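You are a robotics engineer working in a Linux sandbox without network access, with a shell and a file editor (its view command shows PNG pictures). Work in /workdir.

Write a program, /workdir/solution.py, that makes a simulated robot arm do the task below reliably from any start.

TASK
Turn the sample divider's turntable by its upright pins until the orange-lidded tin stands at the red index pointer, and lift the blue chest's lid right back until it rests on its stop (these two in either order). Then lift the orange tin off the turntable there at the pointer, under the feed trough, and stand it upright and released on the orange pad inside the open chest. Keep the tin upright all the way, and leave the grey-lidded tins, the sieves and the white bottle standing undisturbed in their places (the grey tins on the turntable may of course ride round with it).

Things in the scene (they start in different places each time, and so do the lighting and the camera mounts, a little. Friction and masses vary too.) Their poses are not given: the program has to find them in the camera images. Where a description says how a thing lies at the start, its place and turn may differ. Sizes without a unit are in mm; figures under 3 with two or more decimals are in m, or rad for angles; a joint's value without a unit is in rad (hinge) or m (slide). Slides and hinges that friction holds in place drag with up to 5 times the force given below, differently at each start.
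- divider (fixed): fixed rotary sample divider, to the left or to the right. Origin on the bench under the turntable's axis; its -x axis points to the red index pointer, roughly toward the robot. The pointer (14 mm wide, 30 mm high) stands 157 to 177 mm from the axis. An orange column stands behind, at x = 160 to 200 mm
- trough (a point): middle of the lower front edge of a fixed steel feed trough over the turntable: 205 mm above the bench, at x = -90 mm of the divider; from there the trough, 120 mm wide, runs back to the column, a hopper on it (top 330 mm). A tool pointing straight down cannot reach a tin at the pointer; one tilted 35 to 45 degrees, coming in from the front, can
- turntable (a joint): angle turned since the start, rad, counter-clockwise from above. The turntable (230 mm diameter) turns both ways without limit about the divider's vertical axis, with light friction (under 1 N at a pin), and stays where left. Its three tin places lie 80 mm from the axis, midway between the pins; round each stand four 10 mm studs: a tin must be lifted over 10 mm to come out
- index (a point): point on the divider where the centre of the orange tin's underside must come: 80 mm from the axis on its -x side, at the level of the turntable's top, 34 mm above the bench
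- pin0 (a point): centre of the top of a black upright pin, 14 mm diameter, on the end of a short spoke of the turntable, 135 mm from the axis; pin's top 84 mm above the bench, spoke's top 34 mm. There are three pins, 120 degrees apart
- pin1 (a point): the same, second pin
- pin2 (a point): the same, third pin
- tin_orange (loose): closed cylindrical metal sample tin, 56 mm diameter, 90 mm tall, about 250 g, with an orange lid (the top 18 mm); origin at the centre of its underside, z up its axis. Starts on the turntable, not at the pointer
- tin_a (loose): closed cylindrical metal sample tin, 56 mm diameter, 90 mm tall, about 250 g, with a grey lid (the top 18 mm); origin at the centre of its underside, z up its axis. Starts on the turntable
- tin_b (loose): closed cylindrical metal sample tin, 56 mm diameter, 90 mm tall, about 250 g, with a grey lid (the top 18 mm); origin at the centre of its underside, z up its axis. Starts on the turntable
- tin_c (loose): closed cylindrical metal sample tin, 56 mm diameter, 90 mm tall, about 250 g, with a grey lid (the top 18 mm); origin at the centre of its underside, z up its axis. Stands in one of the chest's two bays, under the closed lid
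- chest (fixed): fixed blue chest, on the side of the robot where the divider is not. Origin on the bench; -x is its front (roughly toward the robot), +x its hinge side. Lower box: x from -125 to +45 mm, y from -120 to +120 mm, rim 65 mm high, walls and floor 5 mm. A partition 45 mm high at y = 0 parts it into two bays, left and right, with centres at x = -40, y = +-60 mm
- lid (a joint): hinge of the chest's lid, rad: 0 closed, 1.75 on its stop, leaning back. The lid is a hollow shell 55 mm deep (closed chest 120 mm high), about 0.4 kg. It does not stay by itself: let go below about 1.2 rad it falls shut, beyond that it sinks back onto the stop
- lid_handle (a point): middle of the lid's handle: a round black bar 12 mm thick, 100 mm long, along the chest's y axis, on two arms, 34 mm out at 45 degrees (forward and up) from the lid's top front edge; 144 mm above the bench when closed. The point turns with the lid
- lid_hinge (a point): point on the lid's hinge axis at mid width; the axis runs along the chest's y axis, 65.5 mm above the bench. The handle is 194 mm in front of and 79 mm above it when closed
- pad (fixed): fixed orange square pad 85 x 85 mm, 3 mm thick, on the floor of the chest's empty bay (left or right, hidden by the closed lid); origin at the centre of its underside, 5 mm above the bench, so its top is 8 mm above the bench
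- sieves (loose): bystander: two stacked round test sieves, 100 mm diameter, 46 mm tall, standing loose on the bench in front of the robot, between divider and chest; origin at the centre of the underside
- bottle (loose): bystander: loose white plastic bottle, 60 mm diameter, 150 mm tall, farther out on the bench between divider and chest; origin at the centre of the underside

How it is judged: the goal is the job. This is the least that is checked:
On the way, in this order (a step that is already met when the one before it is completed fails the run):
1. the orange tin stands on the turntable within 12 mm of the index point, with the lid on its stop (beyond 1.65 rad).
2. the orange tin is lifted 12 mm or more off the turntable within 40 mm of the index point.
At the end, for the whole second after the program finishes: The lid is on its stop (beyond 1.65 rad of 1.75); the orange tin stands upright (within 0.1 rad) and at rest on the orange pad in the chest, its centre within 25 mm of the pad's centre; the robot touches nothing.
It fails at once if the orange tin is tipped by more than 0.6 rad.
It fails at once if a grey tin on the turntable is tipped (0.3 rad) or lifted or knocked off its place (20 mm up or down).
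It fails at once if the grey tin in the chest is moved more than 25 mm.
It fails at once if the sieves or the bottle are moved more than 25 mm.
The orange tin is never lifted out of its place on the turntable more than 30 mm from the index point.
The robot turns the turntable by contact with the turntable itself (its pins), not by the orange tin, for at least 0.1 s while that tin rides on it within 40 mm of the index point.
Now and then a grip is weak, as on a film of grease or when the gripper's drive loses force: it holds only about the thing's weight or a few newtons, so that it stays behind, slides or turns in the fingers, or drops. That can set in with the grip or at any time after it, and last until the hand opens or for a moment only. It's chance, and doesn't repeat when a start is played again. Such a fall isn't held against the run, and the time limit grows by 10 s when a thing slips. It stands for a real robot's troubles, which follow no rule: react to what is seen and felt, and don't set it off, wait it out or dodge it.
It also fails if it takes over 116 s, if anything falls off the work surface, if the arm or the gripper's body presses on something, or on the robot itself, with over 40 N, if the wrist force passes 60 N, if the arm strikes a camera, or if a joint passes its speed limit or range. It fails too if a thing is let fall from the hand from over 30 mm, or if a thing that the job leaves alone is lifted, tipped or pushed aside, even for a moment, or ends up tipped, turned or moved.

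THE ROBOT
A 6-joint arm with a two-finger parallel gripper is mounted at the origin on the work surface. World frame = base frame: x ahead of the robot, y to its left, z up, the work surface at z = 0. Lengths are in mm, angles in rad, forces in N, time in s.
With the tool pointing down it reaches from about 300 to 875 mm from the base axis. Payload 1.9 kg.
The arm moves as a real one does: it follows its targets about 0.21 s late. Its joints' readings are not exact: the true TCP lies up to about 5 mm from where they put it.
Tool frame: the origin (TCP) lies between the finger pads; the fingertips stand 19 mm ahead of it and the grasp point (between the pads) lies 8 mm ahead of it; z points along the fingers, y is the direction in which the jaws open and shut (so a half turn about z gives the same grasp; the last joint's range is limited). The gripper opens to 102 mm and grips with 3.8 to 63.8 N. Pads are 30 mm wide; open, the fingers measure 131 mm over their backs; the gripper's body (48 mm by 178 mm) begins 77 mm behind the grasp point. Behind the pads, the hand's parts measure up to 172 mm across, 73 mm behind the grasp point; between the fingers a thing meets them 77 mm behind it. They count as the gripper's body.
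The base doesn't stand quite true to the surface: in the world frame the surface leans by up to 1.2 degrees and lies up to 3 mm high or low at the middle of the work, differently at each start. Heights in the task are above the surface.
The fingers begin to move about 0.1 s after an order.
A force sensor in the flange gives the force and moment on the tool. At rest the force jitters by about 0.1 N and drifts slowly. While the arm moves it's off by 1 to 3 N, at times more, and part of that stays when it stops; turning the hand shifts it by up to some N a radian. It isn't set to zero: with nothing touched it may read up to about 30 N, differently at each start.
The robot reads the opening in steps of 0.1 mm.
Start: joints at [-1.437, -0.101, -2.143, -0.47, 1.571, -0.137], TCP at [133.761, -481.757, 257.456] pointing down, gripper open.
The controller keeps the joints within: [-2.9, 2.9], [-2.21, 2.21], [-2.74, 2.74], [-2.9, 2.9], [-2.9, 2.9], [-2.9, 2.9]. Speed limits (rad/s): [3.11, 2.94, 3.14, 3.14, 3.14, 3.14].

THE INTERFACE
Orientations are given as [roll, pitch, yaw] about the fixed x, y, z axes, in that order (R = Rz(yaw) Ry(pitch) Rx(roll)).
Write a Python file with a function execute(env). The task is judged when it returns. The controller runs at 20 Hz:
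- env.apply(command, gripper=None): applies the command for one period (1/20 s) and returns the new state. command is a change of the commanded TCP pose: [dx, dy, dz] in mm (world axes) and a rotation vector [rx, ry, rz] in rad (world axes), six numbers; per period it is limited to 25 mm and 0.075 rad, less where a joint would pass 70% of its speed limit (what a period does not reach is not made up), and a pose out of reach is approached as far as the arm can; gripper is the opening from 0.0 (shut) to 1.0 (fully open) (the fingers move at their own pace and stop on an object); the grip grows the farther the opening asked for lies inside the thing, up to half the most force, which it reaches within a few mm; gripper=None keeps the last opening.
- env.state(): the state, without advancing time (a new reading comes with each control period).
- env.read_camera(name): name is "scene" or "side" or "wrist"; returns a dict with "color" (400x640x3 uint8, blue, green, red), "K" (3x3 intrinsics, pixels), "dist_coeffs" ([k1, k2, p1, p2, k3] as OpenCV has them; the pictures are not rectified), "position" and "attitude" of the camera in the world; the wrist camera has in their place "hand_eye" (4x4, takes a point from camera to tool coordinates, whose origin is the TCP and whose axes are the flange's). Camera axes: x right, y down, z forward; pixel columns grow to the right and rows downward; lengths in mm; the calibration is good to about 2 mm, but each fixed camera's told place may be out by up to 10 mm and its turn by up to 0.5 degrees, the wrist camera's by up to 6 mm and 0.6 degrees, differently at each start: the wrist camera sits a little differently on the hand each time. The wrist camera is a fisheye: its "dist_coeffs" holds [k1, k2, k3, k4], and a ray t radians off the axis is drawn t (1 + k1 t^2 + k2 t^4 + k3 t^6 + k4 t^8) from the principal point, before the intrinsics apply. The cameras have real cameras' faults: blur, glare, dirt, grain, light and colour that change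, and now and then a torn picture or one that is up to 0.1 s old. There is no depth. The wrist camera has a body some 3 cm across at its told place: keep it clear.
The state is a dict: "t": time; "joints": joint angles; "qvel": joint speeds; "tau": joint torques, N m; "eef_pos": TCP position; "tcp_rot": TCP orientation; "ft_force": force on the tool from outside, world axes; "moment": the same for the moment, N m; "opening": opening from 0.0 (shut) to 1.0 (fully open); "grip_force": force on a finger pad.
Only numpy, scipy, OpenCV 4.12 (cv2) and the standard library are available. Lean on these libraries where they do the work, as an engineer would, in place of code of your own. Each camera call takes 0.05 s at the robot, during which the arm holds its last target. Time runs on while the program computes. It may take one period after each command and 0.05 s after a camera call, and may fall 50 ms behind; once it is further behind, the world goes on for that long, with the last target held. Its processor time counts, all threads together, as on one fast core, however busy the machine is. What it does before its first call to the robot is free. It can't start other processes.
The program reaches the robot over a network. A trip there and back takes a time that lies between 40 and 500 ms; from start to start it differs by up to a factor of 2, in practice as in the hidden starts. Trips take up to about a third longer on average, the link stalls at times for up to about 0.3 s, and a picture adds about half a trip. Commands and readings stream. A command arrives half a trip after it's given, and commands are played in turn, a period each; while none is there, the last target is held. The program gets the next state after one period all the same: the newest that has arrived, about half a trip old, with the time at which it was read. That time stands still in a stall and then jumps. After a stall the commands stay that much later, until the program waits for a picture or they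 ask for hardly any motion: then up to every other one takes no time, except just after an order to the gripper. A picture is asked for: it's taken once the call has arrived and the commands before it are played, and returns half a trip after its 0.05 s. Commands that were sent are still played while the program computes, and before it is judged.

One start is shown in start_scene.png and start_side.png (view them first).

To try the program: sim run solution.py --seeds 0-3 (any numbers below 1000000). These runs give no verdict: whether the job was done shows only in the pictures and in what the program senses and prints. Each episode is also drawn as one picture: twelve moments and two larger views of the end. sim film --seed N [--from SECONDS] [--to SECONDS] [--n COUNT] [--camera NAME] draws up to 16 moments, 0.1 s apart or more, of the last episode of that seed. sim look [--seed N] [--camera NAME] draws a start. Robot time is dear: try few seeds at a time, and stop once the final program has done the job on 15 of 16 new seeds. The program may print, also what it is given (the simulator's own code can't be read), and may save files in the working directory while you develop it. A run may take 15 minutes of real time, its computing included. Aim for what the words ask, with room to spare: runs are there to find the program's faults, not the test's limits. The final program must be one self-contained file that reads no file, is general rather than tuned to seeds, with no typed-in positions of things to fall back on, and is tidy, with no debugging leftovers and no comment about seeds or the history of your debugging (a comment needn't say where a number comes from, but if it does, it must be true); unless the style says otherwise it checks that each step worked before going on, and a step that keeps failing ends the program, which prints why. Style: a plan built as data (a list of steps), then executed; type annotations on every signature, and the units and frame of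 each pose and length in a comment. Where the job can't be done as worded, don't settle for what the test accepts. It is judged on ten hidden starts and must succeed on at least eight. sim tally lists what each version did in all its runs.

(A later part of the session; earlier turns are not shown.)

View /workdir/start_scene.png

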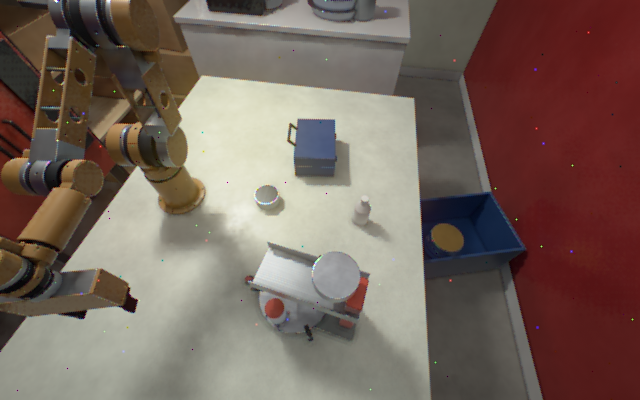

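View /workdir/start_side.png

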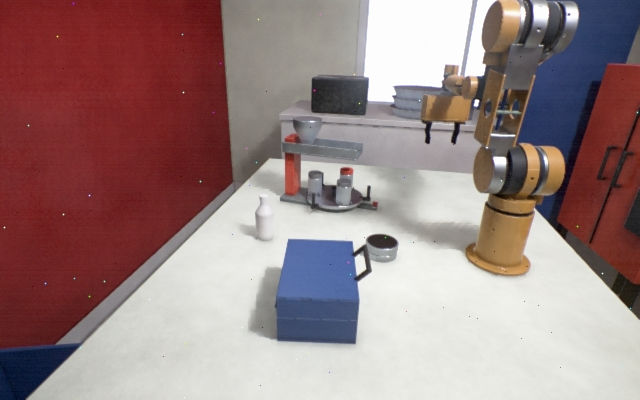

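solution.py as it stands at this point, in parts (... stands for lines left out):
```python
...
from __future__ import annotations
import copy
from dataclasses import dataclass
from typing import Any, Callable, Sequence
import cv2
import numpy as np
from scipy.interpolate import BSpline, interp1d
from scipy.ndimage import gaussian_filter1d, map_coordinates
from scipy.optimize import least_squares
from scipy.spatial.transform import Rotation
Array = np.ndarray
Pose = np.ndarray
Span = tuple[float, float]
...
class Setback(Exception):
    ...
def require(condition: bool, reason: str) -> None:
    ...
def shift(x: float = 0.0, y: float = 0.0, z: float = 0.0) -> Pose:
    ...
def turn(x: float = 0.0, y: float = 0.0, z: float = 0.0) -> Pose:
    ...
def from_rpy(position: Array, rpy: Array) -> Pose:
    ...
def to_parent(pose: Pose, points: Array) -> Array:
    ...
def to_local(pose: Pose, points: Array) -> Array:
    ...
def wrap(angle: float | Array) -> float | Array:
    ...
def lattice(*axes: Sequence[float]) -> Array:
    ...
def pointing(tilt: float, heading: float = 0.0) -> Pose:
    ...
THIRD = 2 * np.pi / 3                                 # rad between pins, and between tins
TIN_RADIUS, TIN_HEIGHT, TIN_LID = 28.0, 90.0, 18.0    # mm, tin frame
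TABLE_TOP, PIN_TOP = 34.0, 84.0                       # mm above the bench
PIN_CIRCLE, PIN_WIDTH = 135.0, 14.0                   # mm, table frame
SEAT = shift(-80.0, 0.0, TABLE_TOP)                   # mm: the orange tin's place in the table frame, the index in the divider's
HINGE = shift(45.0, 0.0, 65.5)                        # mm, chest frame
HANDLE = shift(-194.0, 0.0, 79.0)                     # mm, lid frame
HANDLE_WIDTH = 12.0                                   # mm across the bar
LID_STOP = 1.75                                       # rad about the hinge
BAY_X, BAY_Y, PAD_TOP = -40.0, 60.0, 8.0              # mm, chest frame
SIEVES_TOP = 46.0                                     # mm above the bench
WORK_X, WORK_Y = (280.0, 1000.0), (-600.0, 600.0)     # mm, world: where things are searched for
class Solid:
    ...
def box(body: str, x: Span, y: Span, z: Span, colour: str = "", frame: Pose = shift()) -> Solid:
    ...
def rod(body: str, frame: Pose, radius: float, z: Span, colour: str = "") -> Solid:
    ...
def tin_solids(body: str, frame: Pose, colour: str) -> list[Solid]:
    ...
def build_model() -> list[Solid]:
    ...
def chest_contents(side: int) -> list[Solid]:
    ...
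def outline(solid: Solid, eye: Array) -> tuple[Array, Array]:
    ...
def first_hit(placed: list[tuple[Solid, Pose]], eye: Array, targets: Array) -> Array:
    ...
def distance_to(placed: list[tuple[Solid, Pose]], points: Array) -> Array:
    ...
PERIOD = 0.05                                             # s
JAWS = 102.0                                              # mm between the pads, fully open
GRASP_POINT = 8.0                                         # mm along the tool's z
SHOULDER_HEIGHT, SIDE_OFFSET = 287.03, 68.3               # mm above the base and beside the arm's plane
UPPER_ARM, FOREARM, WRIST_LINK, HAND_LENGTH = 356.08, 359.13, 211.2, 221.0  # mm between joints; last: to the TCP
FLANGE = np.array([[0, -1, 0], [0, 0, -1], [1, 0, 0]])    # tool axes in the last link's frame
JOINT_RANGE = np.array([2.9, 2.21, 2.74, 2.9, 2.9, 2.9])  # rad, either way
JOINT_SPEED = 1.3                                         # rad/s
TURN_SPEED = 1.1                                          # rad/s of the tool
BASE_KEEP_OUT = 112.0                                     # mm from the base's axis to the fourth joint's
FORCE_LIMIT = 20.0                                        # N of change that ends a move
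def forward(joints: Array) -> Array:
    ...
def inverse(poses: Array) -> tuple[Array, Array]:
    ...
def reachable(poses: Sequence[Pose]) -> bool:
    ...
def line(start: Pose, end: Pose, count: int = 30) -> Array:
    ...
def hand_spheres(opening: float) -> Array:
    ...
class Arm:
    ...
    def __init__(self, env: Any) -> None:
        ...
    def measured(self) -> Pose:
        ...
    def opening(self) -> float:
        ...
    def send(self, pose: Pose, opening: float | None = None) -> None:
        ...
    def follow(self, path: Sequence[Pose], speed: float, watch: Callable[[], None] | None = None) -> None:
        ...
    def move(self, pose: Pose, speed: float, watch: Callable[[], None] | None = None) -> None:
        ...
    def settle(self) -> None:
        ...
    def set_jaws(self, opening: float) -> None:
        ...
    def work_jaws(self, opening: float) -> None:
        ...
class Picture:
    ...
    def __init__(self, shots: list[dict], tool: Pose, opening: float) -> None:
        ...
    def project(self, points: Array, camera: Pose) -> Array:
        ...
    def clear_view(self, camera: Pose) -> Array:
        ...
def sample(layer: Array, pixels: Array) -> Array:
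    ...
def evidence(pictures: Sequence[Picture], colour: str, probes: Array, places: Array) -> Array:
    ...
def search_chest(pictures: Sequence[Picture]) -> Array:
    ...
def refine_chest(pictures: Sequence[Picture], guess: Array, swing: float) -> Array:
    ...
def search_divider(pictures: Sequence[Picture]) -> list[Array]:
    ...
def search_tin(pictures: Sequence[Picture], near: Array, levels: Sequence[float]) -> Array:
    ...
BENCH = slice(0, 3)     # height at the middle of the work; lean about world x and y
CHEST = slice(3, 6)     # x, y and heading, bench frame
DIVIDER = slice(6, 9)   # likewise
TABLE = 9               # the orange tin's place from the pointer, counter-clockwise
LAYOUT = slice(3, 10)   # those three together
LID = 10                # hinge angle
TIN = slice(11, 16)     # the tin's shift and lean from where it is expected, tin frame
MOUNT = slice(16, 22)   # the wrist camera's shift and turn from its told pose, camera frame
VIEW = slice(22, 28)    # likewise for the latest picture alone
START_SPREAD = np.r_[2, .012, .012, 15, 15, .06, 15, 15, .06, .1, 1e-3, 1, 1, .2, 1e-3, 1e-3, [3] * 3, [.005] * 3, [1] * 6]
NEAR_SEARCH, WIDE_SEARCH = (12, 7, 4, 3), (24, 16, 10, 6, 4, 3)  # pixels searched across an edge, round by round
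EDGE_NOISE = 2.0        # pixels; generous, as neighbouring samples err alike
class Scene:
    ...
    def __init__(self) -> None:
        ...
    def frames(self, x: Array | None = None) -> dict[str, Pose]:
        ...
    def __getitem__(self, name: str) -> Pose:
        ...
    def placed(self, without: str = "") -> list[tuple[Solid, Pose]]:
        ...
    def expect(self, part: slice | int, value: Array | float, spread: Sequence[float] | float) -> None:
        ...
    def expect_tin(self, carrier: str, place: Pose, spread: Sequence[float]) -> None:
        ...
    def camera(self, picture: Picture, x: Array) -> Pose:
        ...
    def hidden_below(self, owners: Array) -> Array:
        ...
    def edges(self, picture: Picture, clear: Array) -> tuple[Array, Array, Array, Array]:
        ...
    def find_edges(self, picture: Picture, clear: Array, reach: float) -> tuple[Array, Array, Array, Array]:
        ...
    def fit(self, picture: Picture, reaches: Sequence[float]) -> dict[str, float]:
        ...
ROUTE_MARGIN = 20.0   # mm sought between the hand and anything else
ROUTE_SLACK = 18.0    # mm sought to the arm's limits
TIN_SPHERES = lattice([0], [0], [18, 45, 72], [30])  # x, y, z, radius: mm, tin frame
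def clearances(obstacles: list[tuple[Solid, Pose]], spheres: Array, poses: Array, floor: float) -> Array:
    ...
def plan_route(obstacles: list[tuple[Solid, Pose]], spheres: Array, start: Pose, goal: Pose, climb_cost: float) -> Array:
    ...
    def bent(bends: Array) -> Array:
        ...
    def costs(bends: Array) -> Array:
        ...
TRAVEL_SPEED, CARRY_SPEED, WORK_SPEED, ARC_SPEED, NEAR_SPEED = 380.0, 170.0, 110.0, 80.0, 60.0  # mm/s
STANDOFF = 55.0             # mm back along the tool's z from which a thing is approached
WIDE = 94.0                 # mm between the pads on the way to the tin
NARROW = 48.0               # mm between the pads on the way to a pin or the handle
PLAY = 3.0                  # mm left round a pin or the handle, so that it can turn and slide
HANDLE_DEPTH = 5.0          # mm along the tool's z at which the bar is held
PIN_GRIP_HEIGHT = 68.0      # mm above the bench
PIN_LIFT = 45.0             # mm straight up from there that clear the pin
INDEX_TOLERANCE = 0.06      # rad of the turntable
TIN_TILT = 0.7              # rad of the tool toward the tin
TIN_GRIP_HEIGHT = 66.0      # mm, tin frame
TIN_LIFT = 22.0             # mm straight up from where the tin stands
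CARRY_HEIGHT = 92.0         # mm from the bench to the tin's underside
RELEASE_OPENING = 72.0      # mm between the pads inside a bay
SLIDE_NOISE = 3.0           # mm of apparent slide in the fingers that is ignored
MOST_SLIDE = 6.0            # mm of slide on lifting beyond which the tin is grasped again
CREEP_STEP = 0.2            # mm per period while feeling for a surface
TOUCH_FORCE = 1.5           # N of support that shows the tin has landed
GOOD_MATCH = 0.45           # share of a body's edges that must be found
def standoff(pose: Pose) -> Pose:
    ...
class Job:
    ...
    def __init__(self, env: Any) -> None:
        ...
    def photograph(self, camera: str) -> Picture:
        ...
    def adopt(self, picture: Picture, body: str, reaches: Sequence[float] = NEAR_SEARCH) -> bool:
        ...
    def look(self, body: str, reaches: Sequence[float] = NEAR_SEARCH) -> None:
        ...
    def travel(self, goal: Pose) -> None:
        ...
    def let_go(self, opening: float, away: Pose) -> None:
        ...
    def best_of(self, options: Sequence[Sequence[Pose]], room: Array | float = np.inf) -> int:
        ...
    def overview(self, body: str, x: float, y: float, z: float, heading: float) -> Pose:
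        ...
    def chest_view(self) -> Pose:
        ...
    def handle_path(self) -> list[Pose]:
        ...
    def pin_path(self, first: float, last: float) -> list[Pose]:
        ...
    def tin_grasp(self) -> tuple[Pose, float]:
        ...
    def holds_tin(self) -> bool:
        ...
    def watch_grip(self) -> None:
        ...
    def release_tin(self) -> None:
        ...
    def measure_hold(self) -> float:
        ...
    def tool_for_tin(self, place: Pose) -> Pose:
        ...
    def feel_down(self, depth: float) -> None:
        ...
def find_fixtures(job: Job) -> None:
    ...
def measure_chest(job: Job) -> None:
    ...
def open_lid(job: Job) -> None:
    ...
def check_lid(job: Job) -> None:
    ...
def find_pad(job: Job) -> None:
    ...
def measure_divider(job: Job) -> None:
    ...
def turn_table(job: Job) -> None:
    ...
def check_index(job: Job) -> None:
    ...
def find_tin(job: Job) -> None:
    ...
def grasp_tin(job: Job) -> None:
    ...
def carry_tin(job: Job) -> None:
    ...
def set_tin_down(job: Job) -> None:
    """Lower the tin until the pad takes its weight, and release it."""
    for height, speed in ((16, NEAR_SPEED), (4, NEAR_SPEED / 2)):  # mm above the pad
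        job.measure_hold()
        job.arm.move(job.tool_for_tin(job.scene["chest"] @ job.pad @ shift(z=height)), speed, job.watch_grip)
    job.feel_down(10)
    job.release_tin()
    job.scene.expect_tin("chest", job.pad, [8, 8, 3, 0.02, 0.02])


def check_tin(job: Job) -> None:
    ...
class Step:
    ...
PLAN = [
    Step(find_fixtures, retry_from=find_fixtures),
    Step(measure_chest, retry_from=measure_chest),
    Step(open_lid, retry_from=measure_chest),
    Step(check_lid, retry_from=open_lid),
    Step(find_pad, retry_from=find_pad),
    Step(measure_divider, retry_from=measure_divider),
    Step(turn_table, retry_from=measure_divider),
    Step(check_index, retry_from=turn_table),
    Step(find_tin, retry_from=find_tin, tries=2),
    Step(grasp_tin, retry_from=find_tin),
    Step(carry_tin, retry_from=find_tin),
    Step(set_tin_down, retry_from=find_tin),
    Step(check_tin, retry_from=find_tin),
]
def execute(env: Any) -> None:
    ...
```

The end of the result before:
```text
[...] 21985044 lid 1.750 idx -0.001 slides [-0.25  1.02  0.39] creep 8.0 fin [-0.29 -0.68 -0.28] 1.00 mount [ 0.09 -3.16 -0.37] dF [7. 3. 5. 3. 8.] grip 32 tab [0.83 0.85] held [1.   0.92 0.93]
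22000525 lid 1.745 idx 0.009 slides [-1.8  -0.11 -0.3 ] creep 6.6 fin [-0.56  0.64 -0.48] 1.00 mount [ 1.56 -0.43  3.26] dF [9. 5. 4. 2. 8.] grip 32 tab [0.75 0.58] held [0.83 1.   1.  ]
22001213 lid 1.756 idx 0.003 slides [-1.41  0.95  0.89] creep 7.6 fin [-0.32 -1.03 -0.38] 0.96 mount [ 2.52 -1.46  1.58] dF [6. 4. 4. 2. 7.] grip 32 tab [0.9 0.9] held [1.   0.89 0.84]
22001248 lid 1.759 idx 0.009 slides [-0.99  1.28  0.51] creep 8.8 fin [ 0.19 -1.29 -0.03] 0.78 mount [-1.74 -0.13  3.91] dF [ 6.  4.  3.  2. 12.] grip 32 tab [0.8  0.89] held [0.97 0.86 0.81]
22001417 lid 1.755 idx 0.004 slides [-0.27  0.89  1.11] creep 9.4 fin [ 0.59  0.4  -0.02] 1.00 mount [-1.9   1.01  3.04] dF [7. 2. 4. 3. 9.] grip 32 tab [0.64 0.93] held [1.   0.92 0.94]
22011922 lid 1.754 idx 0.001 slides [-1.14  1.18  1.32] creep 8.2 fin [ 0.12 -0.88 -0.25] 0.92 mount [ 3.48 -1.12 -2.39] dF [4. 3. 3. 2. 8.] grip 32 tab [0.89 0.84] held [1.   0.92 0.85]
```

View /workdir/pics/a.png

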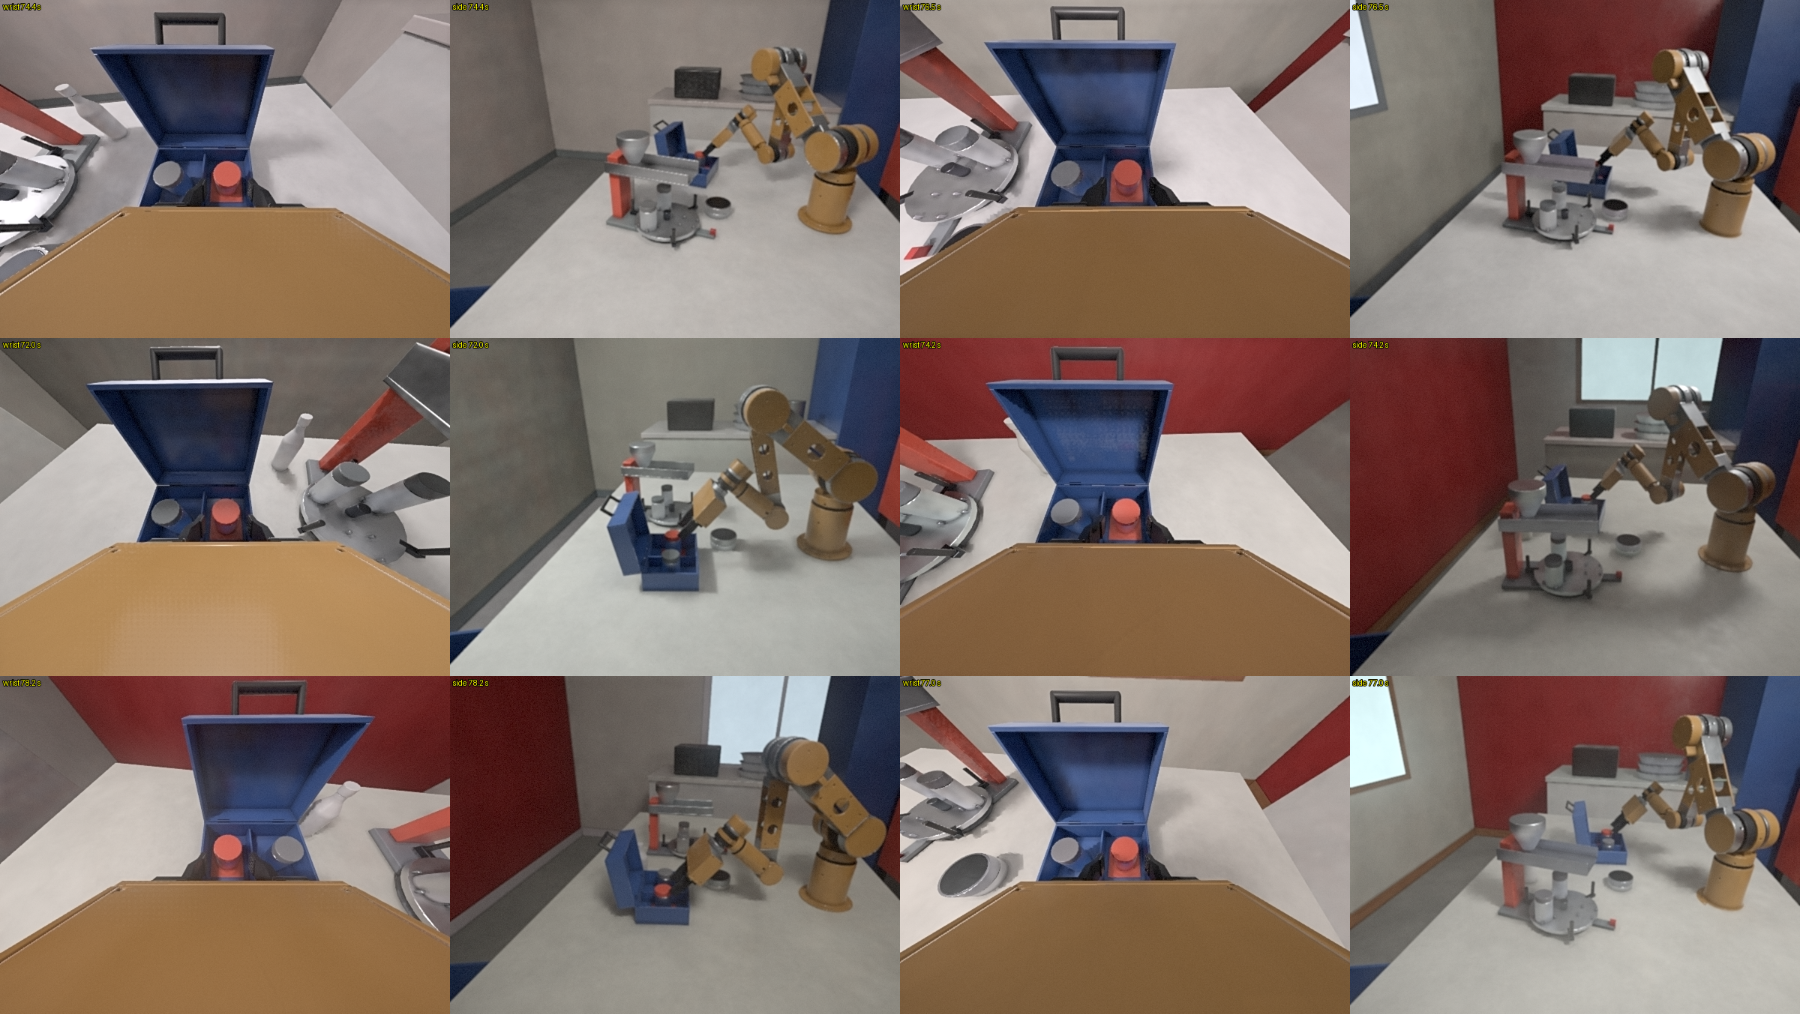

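```bash
cd /workdir; sed -i 's/(4, NEAR_SPEED \/ 2))/(2, NEAR_SPEED \/ 2))/; s/job.feel_down(10)/job.feel_down(12)/' solution.py
cat > dev/fault.py <<'E'

import os as _os
_FAULTS=eval(open('/workdir/dev/faults.txt').read())
_s2=Arm.send; _c={'n':0,'done':False,'f':None}
def _s3(self,pose,opening=None):
    step=_L['marks'][-1][0]
    if _c['f'] is None:
        for k in range(99):
            try: _os.mkdir('/workdir/data/lock%d'%k); break
            except FileExistsError: pass
        _c['f']=_FAULTS[k%len(_FAULTS)]; print('fault',_c['f'])
    kind,at,n=_c['f']
    if not _c['done']:
        if kind=='behind' and opening==0: opening=57.;_c['done']=True
        if kind==step:
            _c['n']+=1
            if _c['n']==at: opening=56.6
            if _c['n']==at+n: opening=0;_c['done']=True
    _s2(self,pose,opening)
Arm.send=_s3
E
cat > dev/runf.sh <<'E'
cd /workdir; rmdir data/lock* 2>/dev/null; echo "$2" > dev/faults.txt; cat solution.py dev/hooks.py dev/fault.py > dev/faulted.py; sim run dev/faulted.py --seeds $1
E
bash dev/runf.sh 11-14 "[('behind',0,0),('carry_tin',30,8),('carry_tin',58,8),('set_tin_down',20,8)]"
```

```text
seed 11: ran (91.31 s, 5.63 s of it while the program computed)
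  peaks (forces smoothed over 0.04 s; joint_speed as a share of its limit): {'wrist_N': 29.23, 'joint_speed': 0.41}
  printed:
    fault ('set_tin_down', 20, 8)
    65.6 s: set_tin_down failed: the tin has slipped out of the fingers
    86.0 s: grasp_tin failed: the wrist camera does not show the tin where it is expected
    87.9 s: grasp_tin failed: the hand met something
    89.8 s: grasp_tin failed: the hand met something
    Giving up: grasp_tin failed 3 times.
    /workdir/data/r_22034047.pkl find_fixt 0 measure_c 2 open_lid 7 check_lid 22 find_pad 26 measure_d 28 turn_tabl 32 check_ind 44 find_tin 48 grasp_tin 48 carry_tin 55 set_tin_d 62 find_tin 66 grasp_tin 76 find_tin 86 grasp_tin 86 find_tin 88 grasp_tin 88
seed 12: ran (95.87 s, 3.95 s of it while the program computed)
  peaks (forces smoothed over 0.04 s; joint_speed as a share of its limit): {'wrist_N': 8.43, 'joint_speed': 0.41}
  printed:
    fault ('behind', 0, 0)
    64.8 s: grasp_tin failed: the tin has slid down in the fingers
    94.3 s: done; the tin stands on the pad.
    /workdir/data/r_22033576.pkl find_fixt 0 measure_c 3 open_lid 10 check_lid 25 find_pad 29 measure_d 31 turn_tabl 35 check_ind 48 find_tin 53 grasp_tin 53 find_tin 65 grasp_tin 65 carry_tin 75 set_tin_d 81 check_tin 92
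seed 13: ran (67.9 s, 4.03 s of it while the program computed)
  peaks (forces smoothed over 0.04 s; joint_speed as a share of its limit): {'wrist_N': 4.89, 'joint_speed': 0.41}
  printed:
    fault ('carry_tin', 30, 8)
    63.0 s: carry_tin failed: the tin has slipped out of the fingers
    65.3 s: find_tin failed: the move is out of the arm's reach
    66.3 s: find_tin failed: the move is out of the arm's reach
    Giving up: find_tin failed 2 times.
    /workdir/data/r_22028514.pkl find_fixt 0 measure_c 3 open_lid 9 check_lid 25 find_pad 29 measure_d 31 turn_tabl 35 check_ind 48 find_tin 53 grasp_tin 53 carry_tin 60 find_tin 63 find_tin 65
seed 14: ran (103.37 s, 4.64 s of it while the program computed)
  peaks (forces smoothed over 0.04 s; joint_speed as a share of its limit): {'wrist_N': 7.59, 'joint_speed': 0.41}
  printed:
    fault ('carry_tin', 58, 8)
    61.7 s: carry_tin failed: the tin has slipped out of the fingers
    101.8 s: done; the tin stands on the pad.
    /workdir/data/r_22036339.pkl find_fixt 0 measure_c 2 open_lid 9 check_lid 24 find_pad 29 measure_d 30 turn_tabl 35 check_ind 46 find_tin 50 grasp_tin 50 carry_tin 57 find_tin 62 grasp_tin 73 carry_tin 84 set_tin_d 89 check_tin 100
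seed 11 drawn, picture: /workdir/pics/film_33_11.png
seed 12 drawn, picture: /workdir/pics/film_33_12.png
seed 13 drawn, picture: /workdir/pics/film_33_13.png
seed 14 drawn, picture: /workdir/pics/film_33_14.png
4 run
```

View /workdir/pics/film_33_11.png

View /workdir/pics/film_33_13.png

```bash
cd /workdir; python3 dev/an.py 22034047 fp -6,-5,-4,-3,-2,-1 | tail -7;python3 dev/an.py 22034047 s 76 88 8;  python3 dev/an.py 22033576 f | tail -12; python3 dev/an.py 22033576 s 55 65 8; python3 dev/an.py 22036339 f | tail -9
```

View /workdir/pics/a.png

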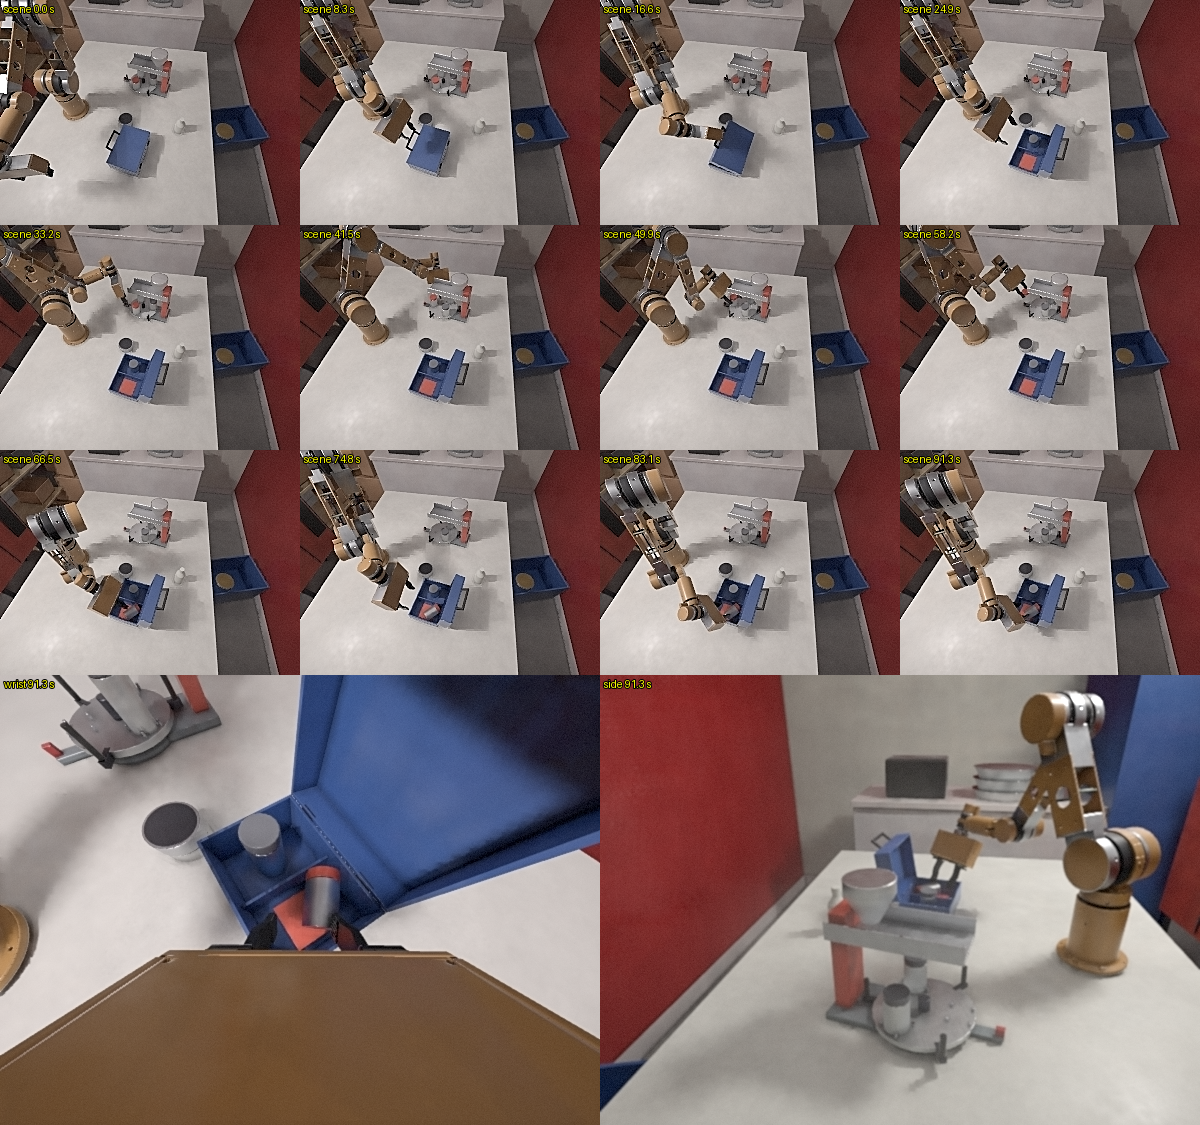

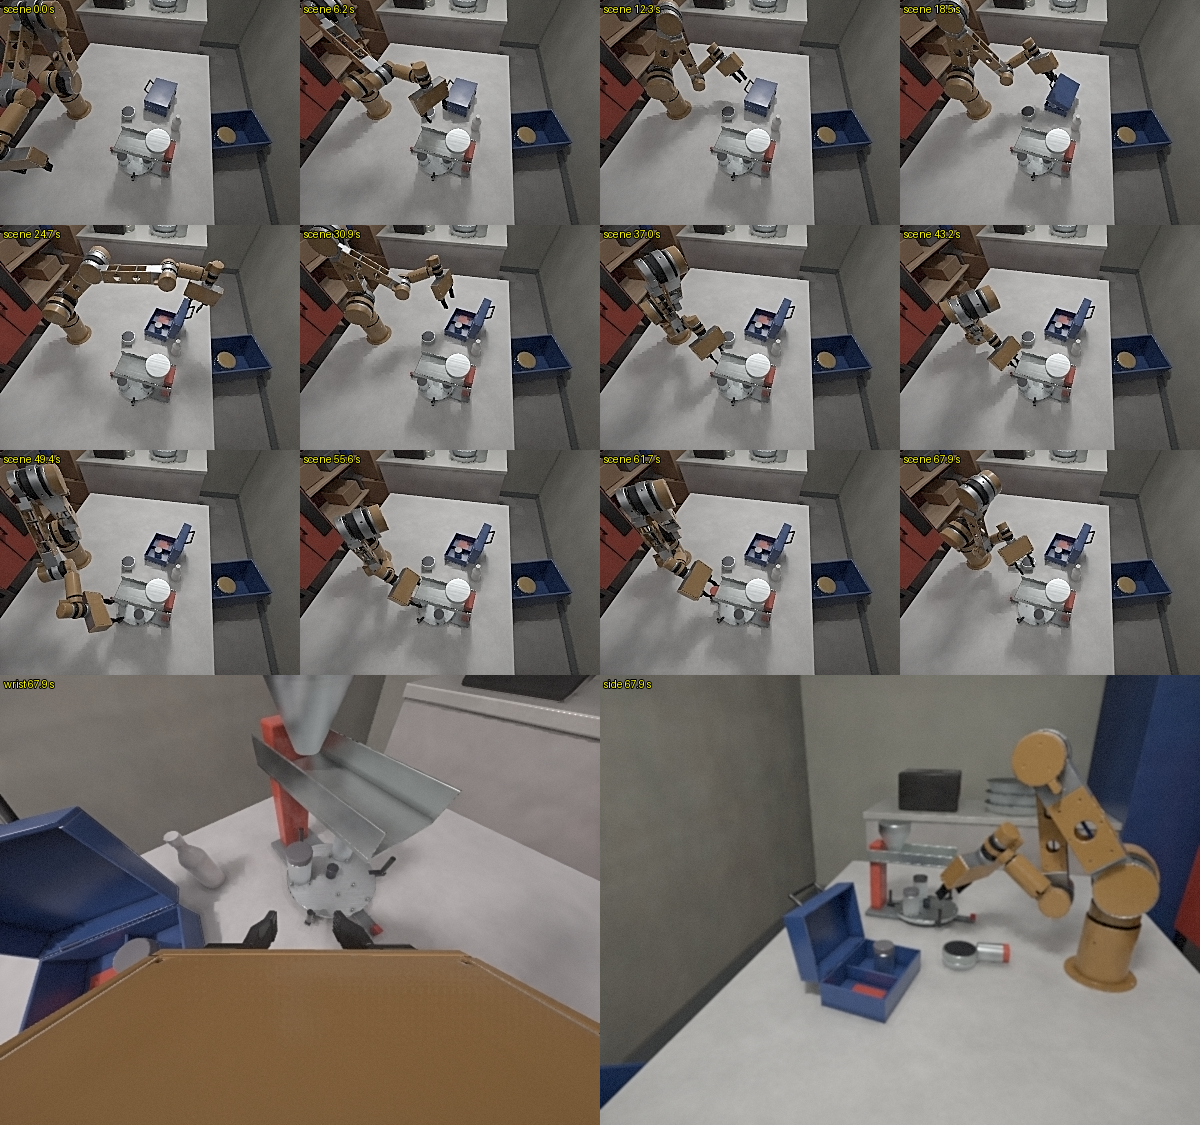

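```text
17 grasp_tin   [-2.03 -7.83 -5.79] [ 504.54 -261.77   -0.16  442.56  320.22   -0.18    0.01    1.76] [-0.5  -0.13  0.01  0.   -0.  ] [ -0.85  -2.5   -2.61   2.14 -10.19  -2.54] che 0.57 lid 0.84 tab 1.00 tin 1.00
18 grasp_tin   [-2.08 -7.84 -5.8 ] [ 504.39 -262.06   -0.16  442.56  320.01   -0.18    0.01    1.76] [ 0.    0.22 -1.48 -0.   -0.  ] [ -0.59  -2.46  -2.56   2.11 -10.41  -2.45] che 0.89 lid 0.88 tab 0.92 tin 0.94
19 set_tin_dow [-2.25 -7.01 -5.52] [ 504.65 -261.78   -0.16  442.8   320.15   -0.18    0.01    1.76] [ 0.09 -0.18  1.29  0.    0.  ] [ -0.5   -2.84  -2.49   1.94 -10.86  -2.56] che 1.00 lid 0.51 div 1.00 tab 0.93 tin 0.89
20 find_tin    [-2.25 -7.12 -5.37] [ 504.54 -261.7    -0.16  442.69  320.16   -0.18    0.01    1.76] [ 5.92 -4.75  0.15  0.    0.  ] [ -0.54  -2.79  -2.48   1.72 -10.62  -2.63] che 0.73 lid 1.00 div 0.95 tab 0.92 tin 0.85
21 grasp_tin   [-2.25 -7.34 -5.41] [ 504.53 -261.69   -0.16  442.68  320.16   -0.18    0.01    1.76] [ 7.08 -4.83  0.31  0.    0.  ] [ -0.59  -2.68  -2.44   2.03 -10.51  -2.57] che 0.76 lid 0.56 div 1.00 tab 0.95 tin 0.75
22 grasp_tin   [-2.21 -7.37 -5.62] [ 504.6  -261.66   -0.16  442.71  320.19   -0.18    0.01    1.76] [ 7.13 -4.87  0.47  0.    0.  ] [ -0.62  -2.63  -2.43   2.28 -10.51  -2.53] che 0.73 lid 0.64 div 0.90 tab 0.97 tin 0.29
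23 grasp_tin   [-2.21 -7.37 -5.62] [ 504.6  -261.66   -0.16  442.7   320.19   -0.18    0.01    1.76] [ 7.14 -4.85  0.47  0.    0.  ] [ -0.63  -2.63  -2.43   2.27 -10.51  -2.54] che 0.73 lid 0.64 div 0.90 tab 0.97 tin 0.29
76.03 grasp_ti [ 383.9 -313.   228.9] [ 0.8 -0.5 -2.9] [-9.5  8.3 -7.4] 94.0 0.0 
76.42 grasp_ti [ 385.4 -313.   226.1] [ 11.2 -10.6 -38.6] [-9.3  8.2 -7.1] 72.0 0.0 
76.81 grasp_ti [ 394.3 -321.1  198.6] [ 17.8 -16.2 -63. ] [-9.8  8.4 -7.4] 72.0 0.0 
77.22 grasp_ti [ 409.6 -335.2  144.4] [  6.8  -5.7 -23.8] [-9.9  7.5 -6.9] 72.0 0.0 
77.60 grasp_ti [ 415.9 -340.5  122.1] [ 0.5 -0.4 -1.5] [-9.6  8.2 -7.3] 72.0 0.0 
79.32 grasp_ti [ 416.4 -341.   120.9] [ 0.   0.1 -0.4] [-9.9  8.5 -7.1] 72.0 0.0 
79.69 grasp_ti [ 416.4 -341.   120.9] [  4.2   4.3 -10.8] [-9.5  8.2 -6.6] 72.0 0.0 
80.12 grasp_ti [ 420.1 -337.7  111.2] [  8.7   9.3 -22. ] [-9.7  8.5 -6.7] 72.0 0.0 
80.48 grasp_ti [ 427.6 -329.8   92.5] [  7.5   7.9 -19.4] [-9.7  8.2 -6.9] 72.0 0.0 
80.86 grasp_ti [ 436.  -325.8   79.3] [-0.7  4.2 -6.8] [-13.4   2.2  11.1] 72.0 9.3 
81.29 grasp_ti [ 438.1 -326.8   78.3] [-2.7  5.1 -5.8] [-13.5   0.4  14.5] 72.1 11.1 
81.70 grasp_ti [ 438.1 -326.8   78.3] [-2.8  5.2 -5.8] [-13.9   0.5  14.5] 72.1 11.2 
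82.12 grasp_ti [ 438.1 -326.8   78.3] [-2.8  5.2 -5.9] [-14.2   0.8  14.7] 72.1 11.2 
83.72 grasp_ti [ 438.1 -326.8   78.3] [-2.8  5.2 -5.8] [-13.7   0.1  14.6] 72.1 11.2 
84.13 grasp_ti [ 438.1 -326.8   78.3] [-2.8  5.2 -5.8] [-13.6   0.4  14.5] 72.1 11.2 
84.53 grasp_ti [ 438.1 -326.8   78.3] [-2.8  5.2 -5.8] [-13.7   0.7  14.7] 72.1 11.2 
86.22 grasp_ti [ 438.1 -326.8   78.3] [-2.8  5.2 -5.8] [-14.1   0.7  14.7] 72.1 11.2 72.0
86.88 grasp_ti [ 438.1 -326.8   78.3] [-14.9 -10.    8.4] [-13.7   0.5  14.4] 72.1 11.2 
87.28 grasp_ti [ 424.9 -332.7   83.5] [-15.4 -18.2  28. ] [-9.4  8.8 -7.8] 72.0 0.0 
87.68 grasp_ti [ 411.3 -350.   109.4] [ 18.8  21.6 -30.6] [-10.1   7.5  -6.9] 72.0 0.0 
14 measure_div [  1.09  -7.29 -13.65] [ 576.67  360.65   -0.16  589.05 -208.04   -0.13   -1.38    1.75] [ 0.05 -0.27 -0.01  0.    0.  ] [-0.15  0.76  5.42 -1.68  2.23 -3.66] lid 0.94 div 0.86 tab 0.66 tin 1.00
15 turn_table  [  1.11  -7.52 -14.08] [ 576.97  360.85   -0.16  589.41 -209.01   -0.13   -1.38    1.75] [-0.01 -0.25 -0.02  0.    0.  ] [-0.83  0.92  5.68 -0.14  3.59 -3.58] che 0.74 lid 0.95 tab 0.90 tin 1.00
16 check_index [  0.99  -7.71 -13.56] [ 576.98  360.88   -0.16  589.31 -209.2    -0.13    0.01    1.75] [ 0.01 -0.28 -0.03  0.    0.  ] [-1.    0.76  5.96  0.02  4.41 -2.99] che 0.85 lid 0.94 tab 0.85 tin 1.00
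17 grasp_tin   [  0.89  -7.64 -12.66] [ 576.91  361.03   -0.16  589.34 -209.21   -0.13    0.01    1.75] [ 0.17 -0.23 -0.05  0.    0.  ] [-1.16  0.59  6.04 -0.12  5.14 -2.93] che 0.83 lid 0.94 tab 0.83 tin 1.00
18 grasp_tin   [  1.11  -7.61 -12.23] [ 576.7   361.     -0.16  589.07 -209.36   -0.13    0.01    1.75] [  0.1    0.17 -23.27  -0.     0.  ] [-1.03  0.65  5.81 -0.05  5.39 -2.53] che 0.86 lid 0.96 tab 0.81 tin 0.65
19 grasp_tin   [  1.04  -7.52 -12.07] [ 576.7   361.09   -0.16  589.06 -209.38   -0.13    0.01    1.75] [-0.05 -0.37  0.03  0.   -0.  ] [-1.01  0.66  5.85  0.22  5.44 -2.43] che 0.86 lid 0.95 tab 0.85 tin 1.00
20 grasp_tin   [  1.03  -7.45 -11.87] [ 576.67  361.17   -0.16  589.02 -209.41   -0.13    0.01    1.76] [ 0.11 -0.33 -0.05  0.   -0.  ] [-0.99  0.66  5.86  0.36  5.53 -2.36] che 0.84 lid 0.95 tab 0.87 tin 1.00
21 grasp_tin   [  1.03  -7.37 -11.58] [ 576.6   361.24   -0.16  588.97 -209.43   -0.13    0.01    1.76] [ 0.33 -0.36 -0.62  0.   -0.  ] [-0.97  0.7   5.86  0.51  5.71 -2.35] che 0.84 lid 0.94 tab 0.86 tin 1.00
22 grasp_tin   [  1.    -7.43 -11.45] [ 576.62  361.37   -0.16  589.05 -209.41   -0.13    0.01    1.76] [-0.14 -0.12 -0.15  0.   -0.  ] [-1.06  0.66  5.92  0.64  5.9  -2.36] che 0.85 lid 0.94 tab 0.83 tin 0.97
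23 set_tin_dow [  0.92  -6.98 -12.18] [ 576.52  361.21   -0.16  589.03 -209.44   -0.13    0.01    1.76] [-0.24  0.29  0.81 -0.   -0.  ] [-0.78  0.94  6.17  1.11  5.26 -2.29] che 0.83 lid 0.90 div 0.97 tab 0.81 tin 1.00
24 set_tin_dow [  0.93  -6.87 -12.52] [ 576.53  361.1    -0.16  589.03 -209.48   -0.13    0.01    1.76] [-0.25  0.27  0.61 -0.   -0.  ] [-0.67  1.01  6.25  1.22  5.05 -2.18] che 0.87 lid 0.97 div 0.93 tab 0.77 tin 1.00
25 check_tin   [  0.91  -6.9  -12.65] [ 576.49  361.06   -0.16  589.03 -209.45   -0.13    0.01    1.76] [-0.25  0.72  0.16  0.    0.  ] [-0.67  1.04  6.32  1.12  4.92 -2.16] che 0.96 lid 1.00 div 0.87 tab 0.80 tin 0.86
56.23 grasp_ti [ 503.4 -198.9  107.3] [-0.   0.4 -0.6] [ 7.3 16.  -4.2] 94.0 0.0 57.0
56.62 grasp_ti [ 503.3 -198.9  107.3] [-0.   0.4 -0.6] [ 7.3 15.8 -3.9] 81.8 0.0 
57.02 grasp_ti [ 503.3 -198.9  107.3] [-0.   0.5 -0.6] [ 7.2 15.9 -4.4] 57.0 0.0 
57.42 grasp_ti [ 503.3 -198.9  107.4] [-0.   0.4  3.4] [ 7.2 16.1 -4.3] 57.0 0.0 
57.82 grasp_ti [ 503.5 -199.   108.6] [-0.2  0.5 19.6] [ 7.5 16.2 -4.7] 57.0 0.2 
58.24 grasp_ti [ 503.7 -199.1  126.7] [-0.4  0.7  2. ] [ 7.2 16.2 -4.2] 57.0 0.2 
60.11 grasp_ti [ 503.3 -198.9  129.3] [-0.   0.5 -0.6] [ 7.3 16.1 -5.1] 57.0 0.0 
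60.52 grasp_ti [ 503.3 -198.9  129.3] [-0.   0.4 -0.6] [ 7.5 15.8 -4.2] 57.0 0.0 
60.94 grasp_ti [ 503.3 -198.9  129.3] [-0.   0.5 -0.6] [ 7.3 16.2 -4.7] 57.0 0.0 
61.33 grasp_ti [ 503.3 -198.9  129.4] [-0.   0.5 -0.6] [ 7.2 15.7 -4.5] 69.5 0.0 
61.74 grasp_ti [ 503.4 -198.9  129.3] [-0.   0.4 -0.6] [ 7.2 16.  -4.9] 72.0 0.0 
62.13 grasp_ti [ 503.4 -198.9  129.4] [-10.8   1.8  12.1] [ 7.3 16.  -4.9] 72.0 0.0 
62.54 grasp_ti [ 496.7 -197.3  136.7] [-27.9   3.5  32.2] [ 7.7 16.3 -5.1] 72.0 0.0 
62.94 grasp_ti [ 473.6 -195.3  165.9] [-6.   1.7  4.4] [ 7.1 16.  -3.6] 72.0 0.0 
63.34 grasp_ti [ 467.9 -194.   170.1] [-0.3  0.4  0.2] [ 7.2 15.5 -4.3] 72.0 0.0 
17 grasp_tin   [ -0.02  -5.26 -10.05] [ 511.74  323.06    0.08  472.74 -305.01    0.14    0.      1.75] [-0.07 -0.22 -0.04  0.    0.  ] [-2.31 -2.79  2.08 -3.15  3.5  -0.79] che 0.98 lid 0.62 tab 1.00 tin 0.97
18 grasp_tin   [ 0.11 -5.29 -9.78] [ 511.56  323.13    0.08  472.53 -305.01    0.14    0.      1.75] [ 0.24 -0.13 -1.08  0.    0.  ] [-2.42 -2.73  1.99 -3.3   4.06 -0.73] che 0.98 lid 0.46 tab 0.91 tin 0.83
19 find_tin    [ 0.31 -5.14 -9.64] [ 511.56  323.23    0.08  472.36 -305.03    0.15    0.      1.75] [ 1.84 -2.89 -0.24  0.    0.  ] [-2.44 -2.71  1.74 -2.96  4.28 -0.45] che 0.91 lid 0.62 div 0.74 tab 0.66 tin 1.00
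20 grasp_tin   [ 0.39 -5.27 -9.42] [ 511.52  323.2     0.08  472.34 -305.12    0.15   -0.      1.75] [ 1.92 -3.1  -0.79 -0.    0.  ] [-2.43 -2.82  1.59 -3.36  4.43 -0.32] lid 1.00 div 0.62 tab 0.57 tin 1.00
21 grasp_tin   [ 0.48 -5.28 -9.51] [ 511.51  323.15    0.08  472.35 -305.21    0.15   -0.      1.75] [ 2.05 -3.3  -0.94 -0.    0.  ] [-2.38 -2.79  1.5  -3.24  4.55 -0.24] lid 0.67 div 0.53 tab 0.60 tin 0.97
22 grasp_tin   [ 0.48 -5.29 -9.44] [ 511.45  323.19    0.08  472.25 -305.2     0.15   -0.      1.75] [ 0.16  0.22  0.51 -0.    0.  ] [-2.43 -2.79  1.44 -3.39  4.6  -0.08] lid 0.75 div 0.61 tab 0.52 tin 1.00
23 set_tin_dow [ 0.34 -5.72 -8.86] [ 511.49  322.97    0.08  472.29 -305.33    0.15   -0.      1.75] [-0.45  0.35  3.56 -0.   -0.  ] [-2.47 -3.05  1.41 -3.77  4.87  0.05] che 0.88 lid 0.87 div 0.88 tab 0.49 tin 0.97
24 set_tin_dow [ 0.41 -5.68 -9.45] [ 511.63  322.84    0.08  472.35 -305.38    0.15   -0.      1.75] [-0.54  0.3   2.2  -0.   -0.  ] [-2.41 -2.99  1.53 -3.51  4.81  0.25] che 0.83 lid 0.97 div 0.91 tab 0.41 tin 1.00
25 check_tin   [ 0.45 -5.58 -9.59] [ 511.61  322.79    0.08  472.34 -305.35    0.15   -0.      1.75] [3.06 0.07 0.16 0.   0.  ] [-2.42 -2.92  1.59 -3.4   4.79  0.34] che 1.00 lid 1.00 div 0.93 tab 0.35 tin 1.00
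```

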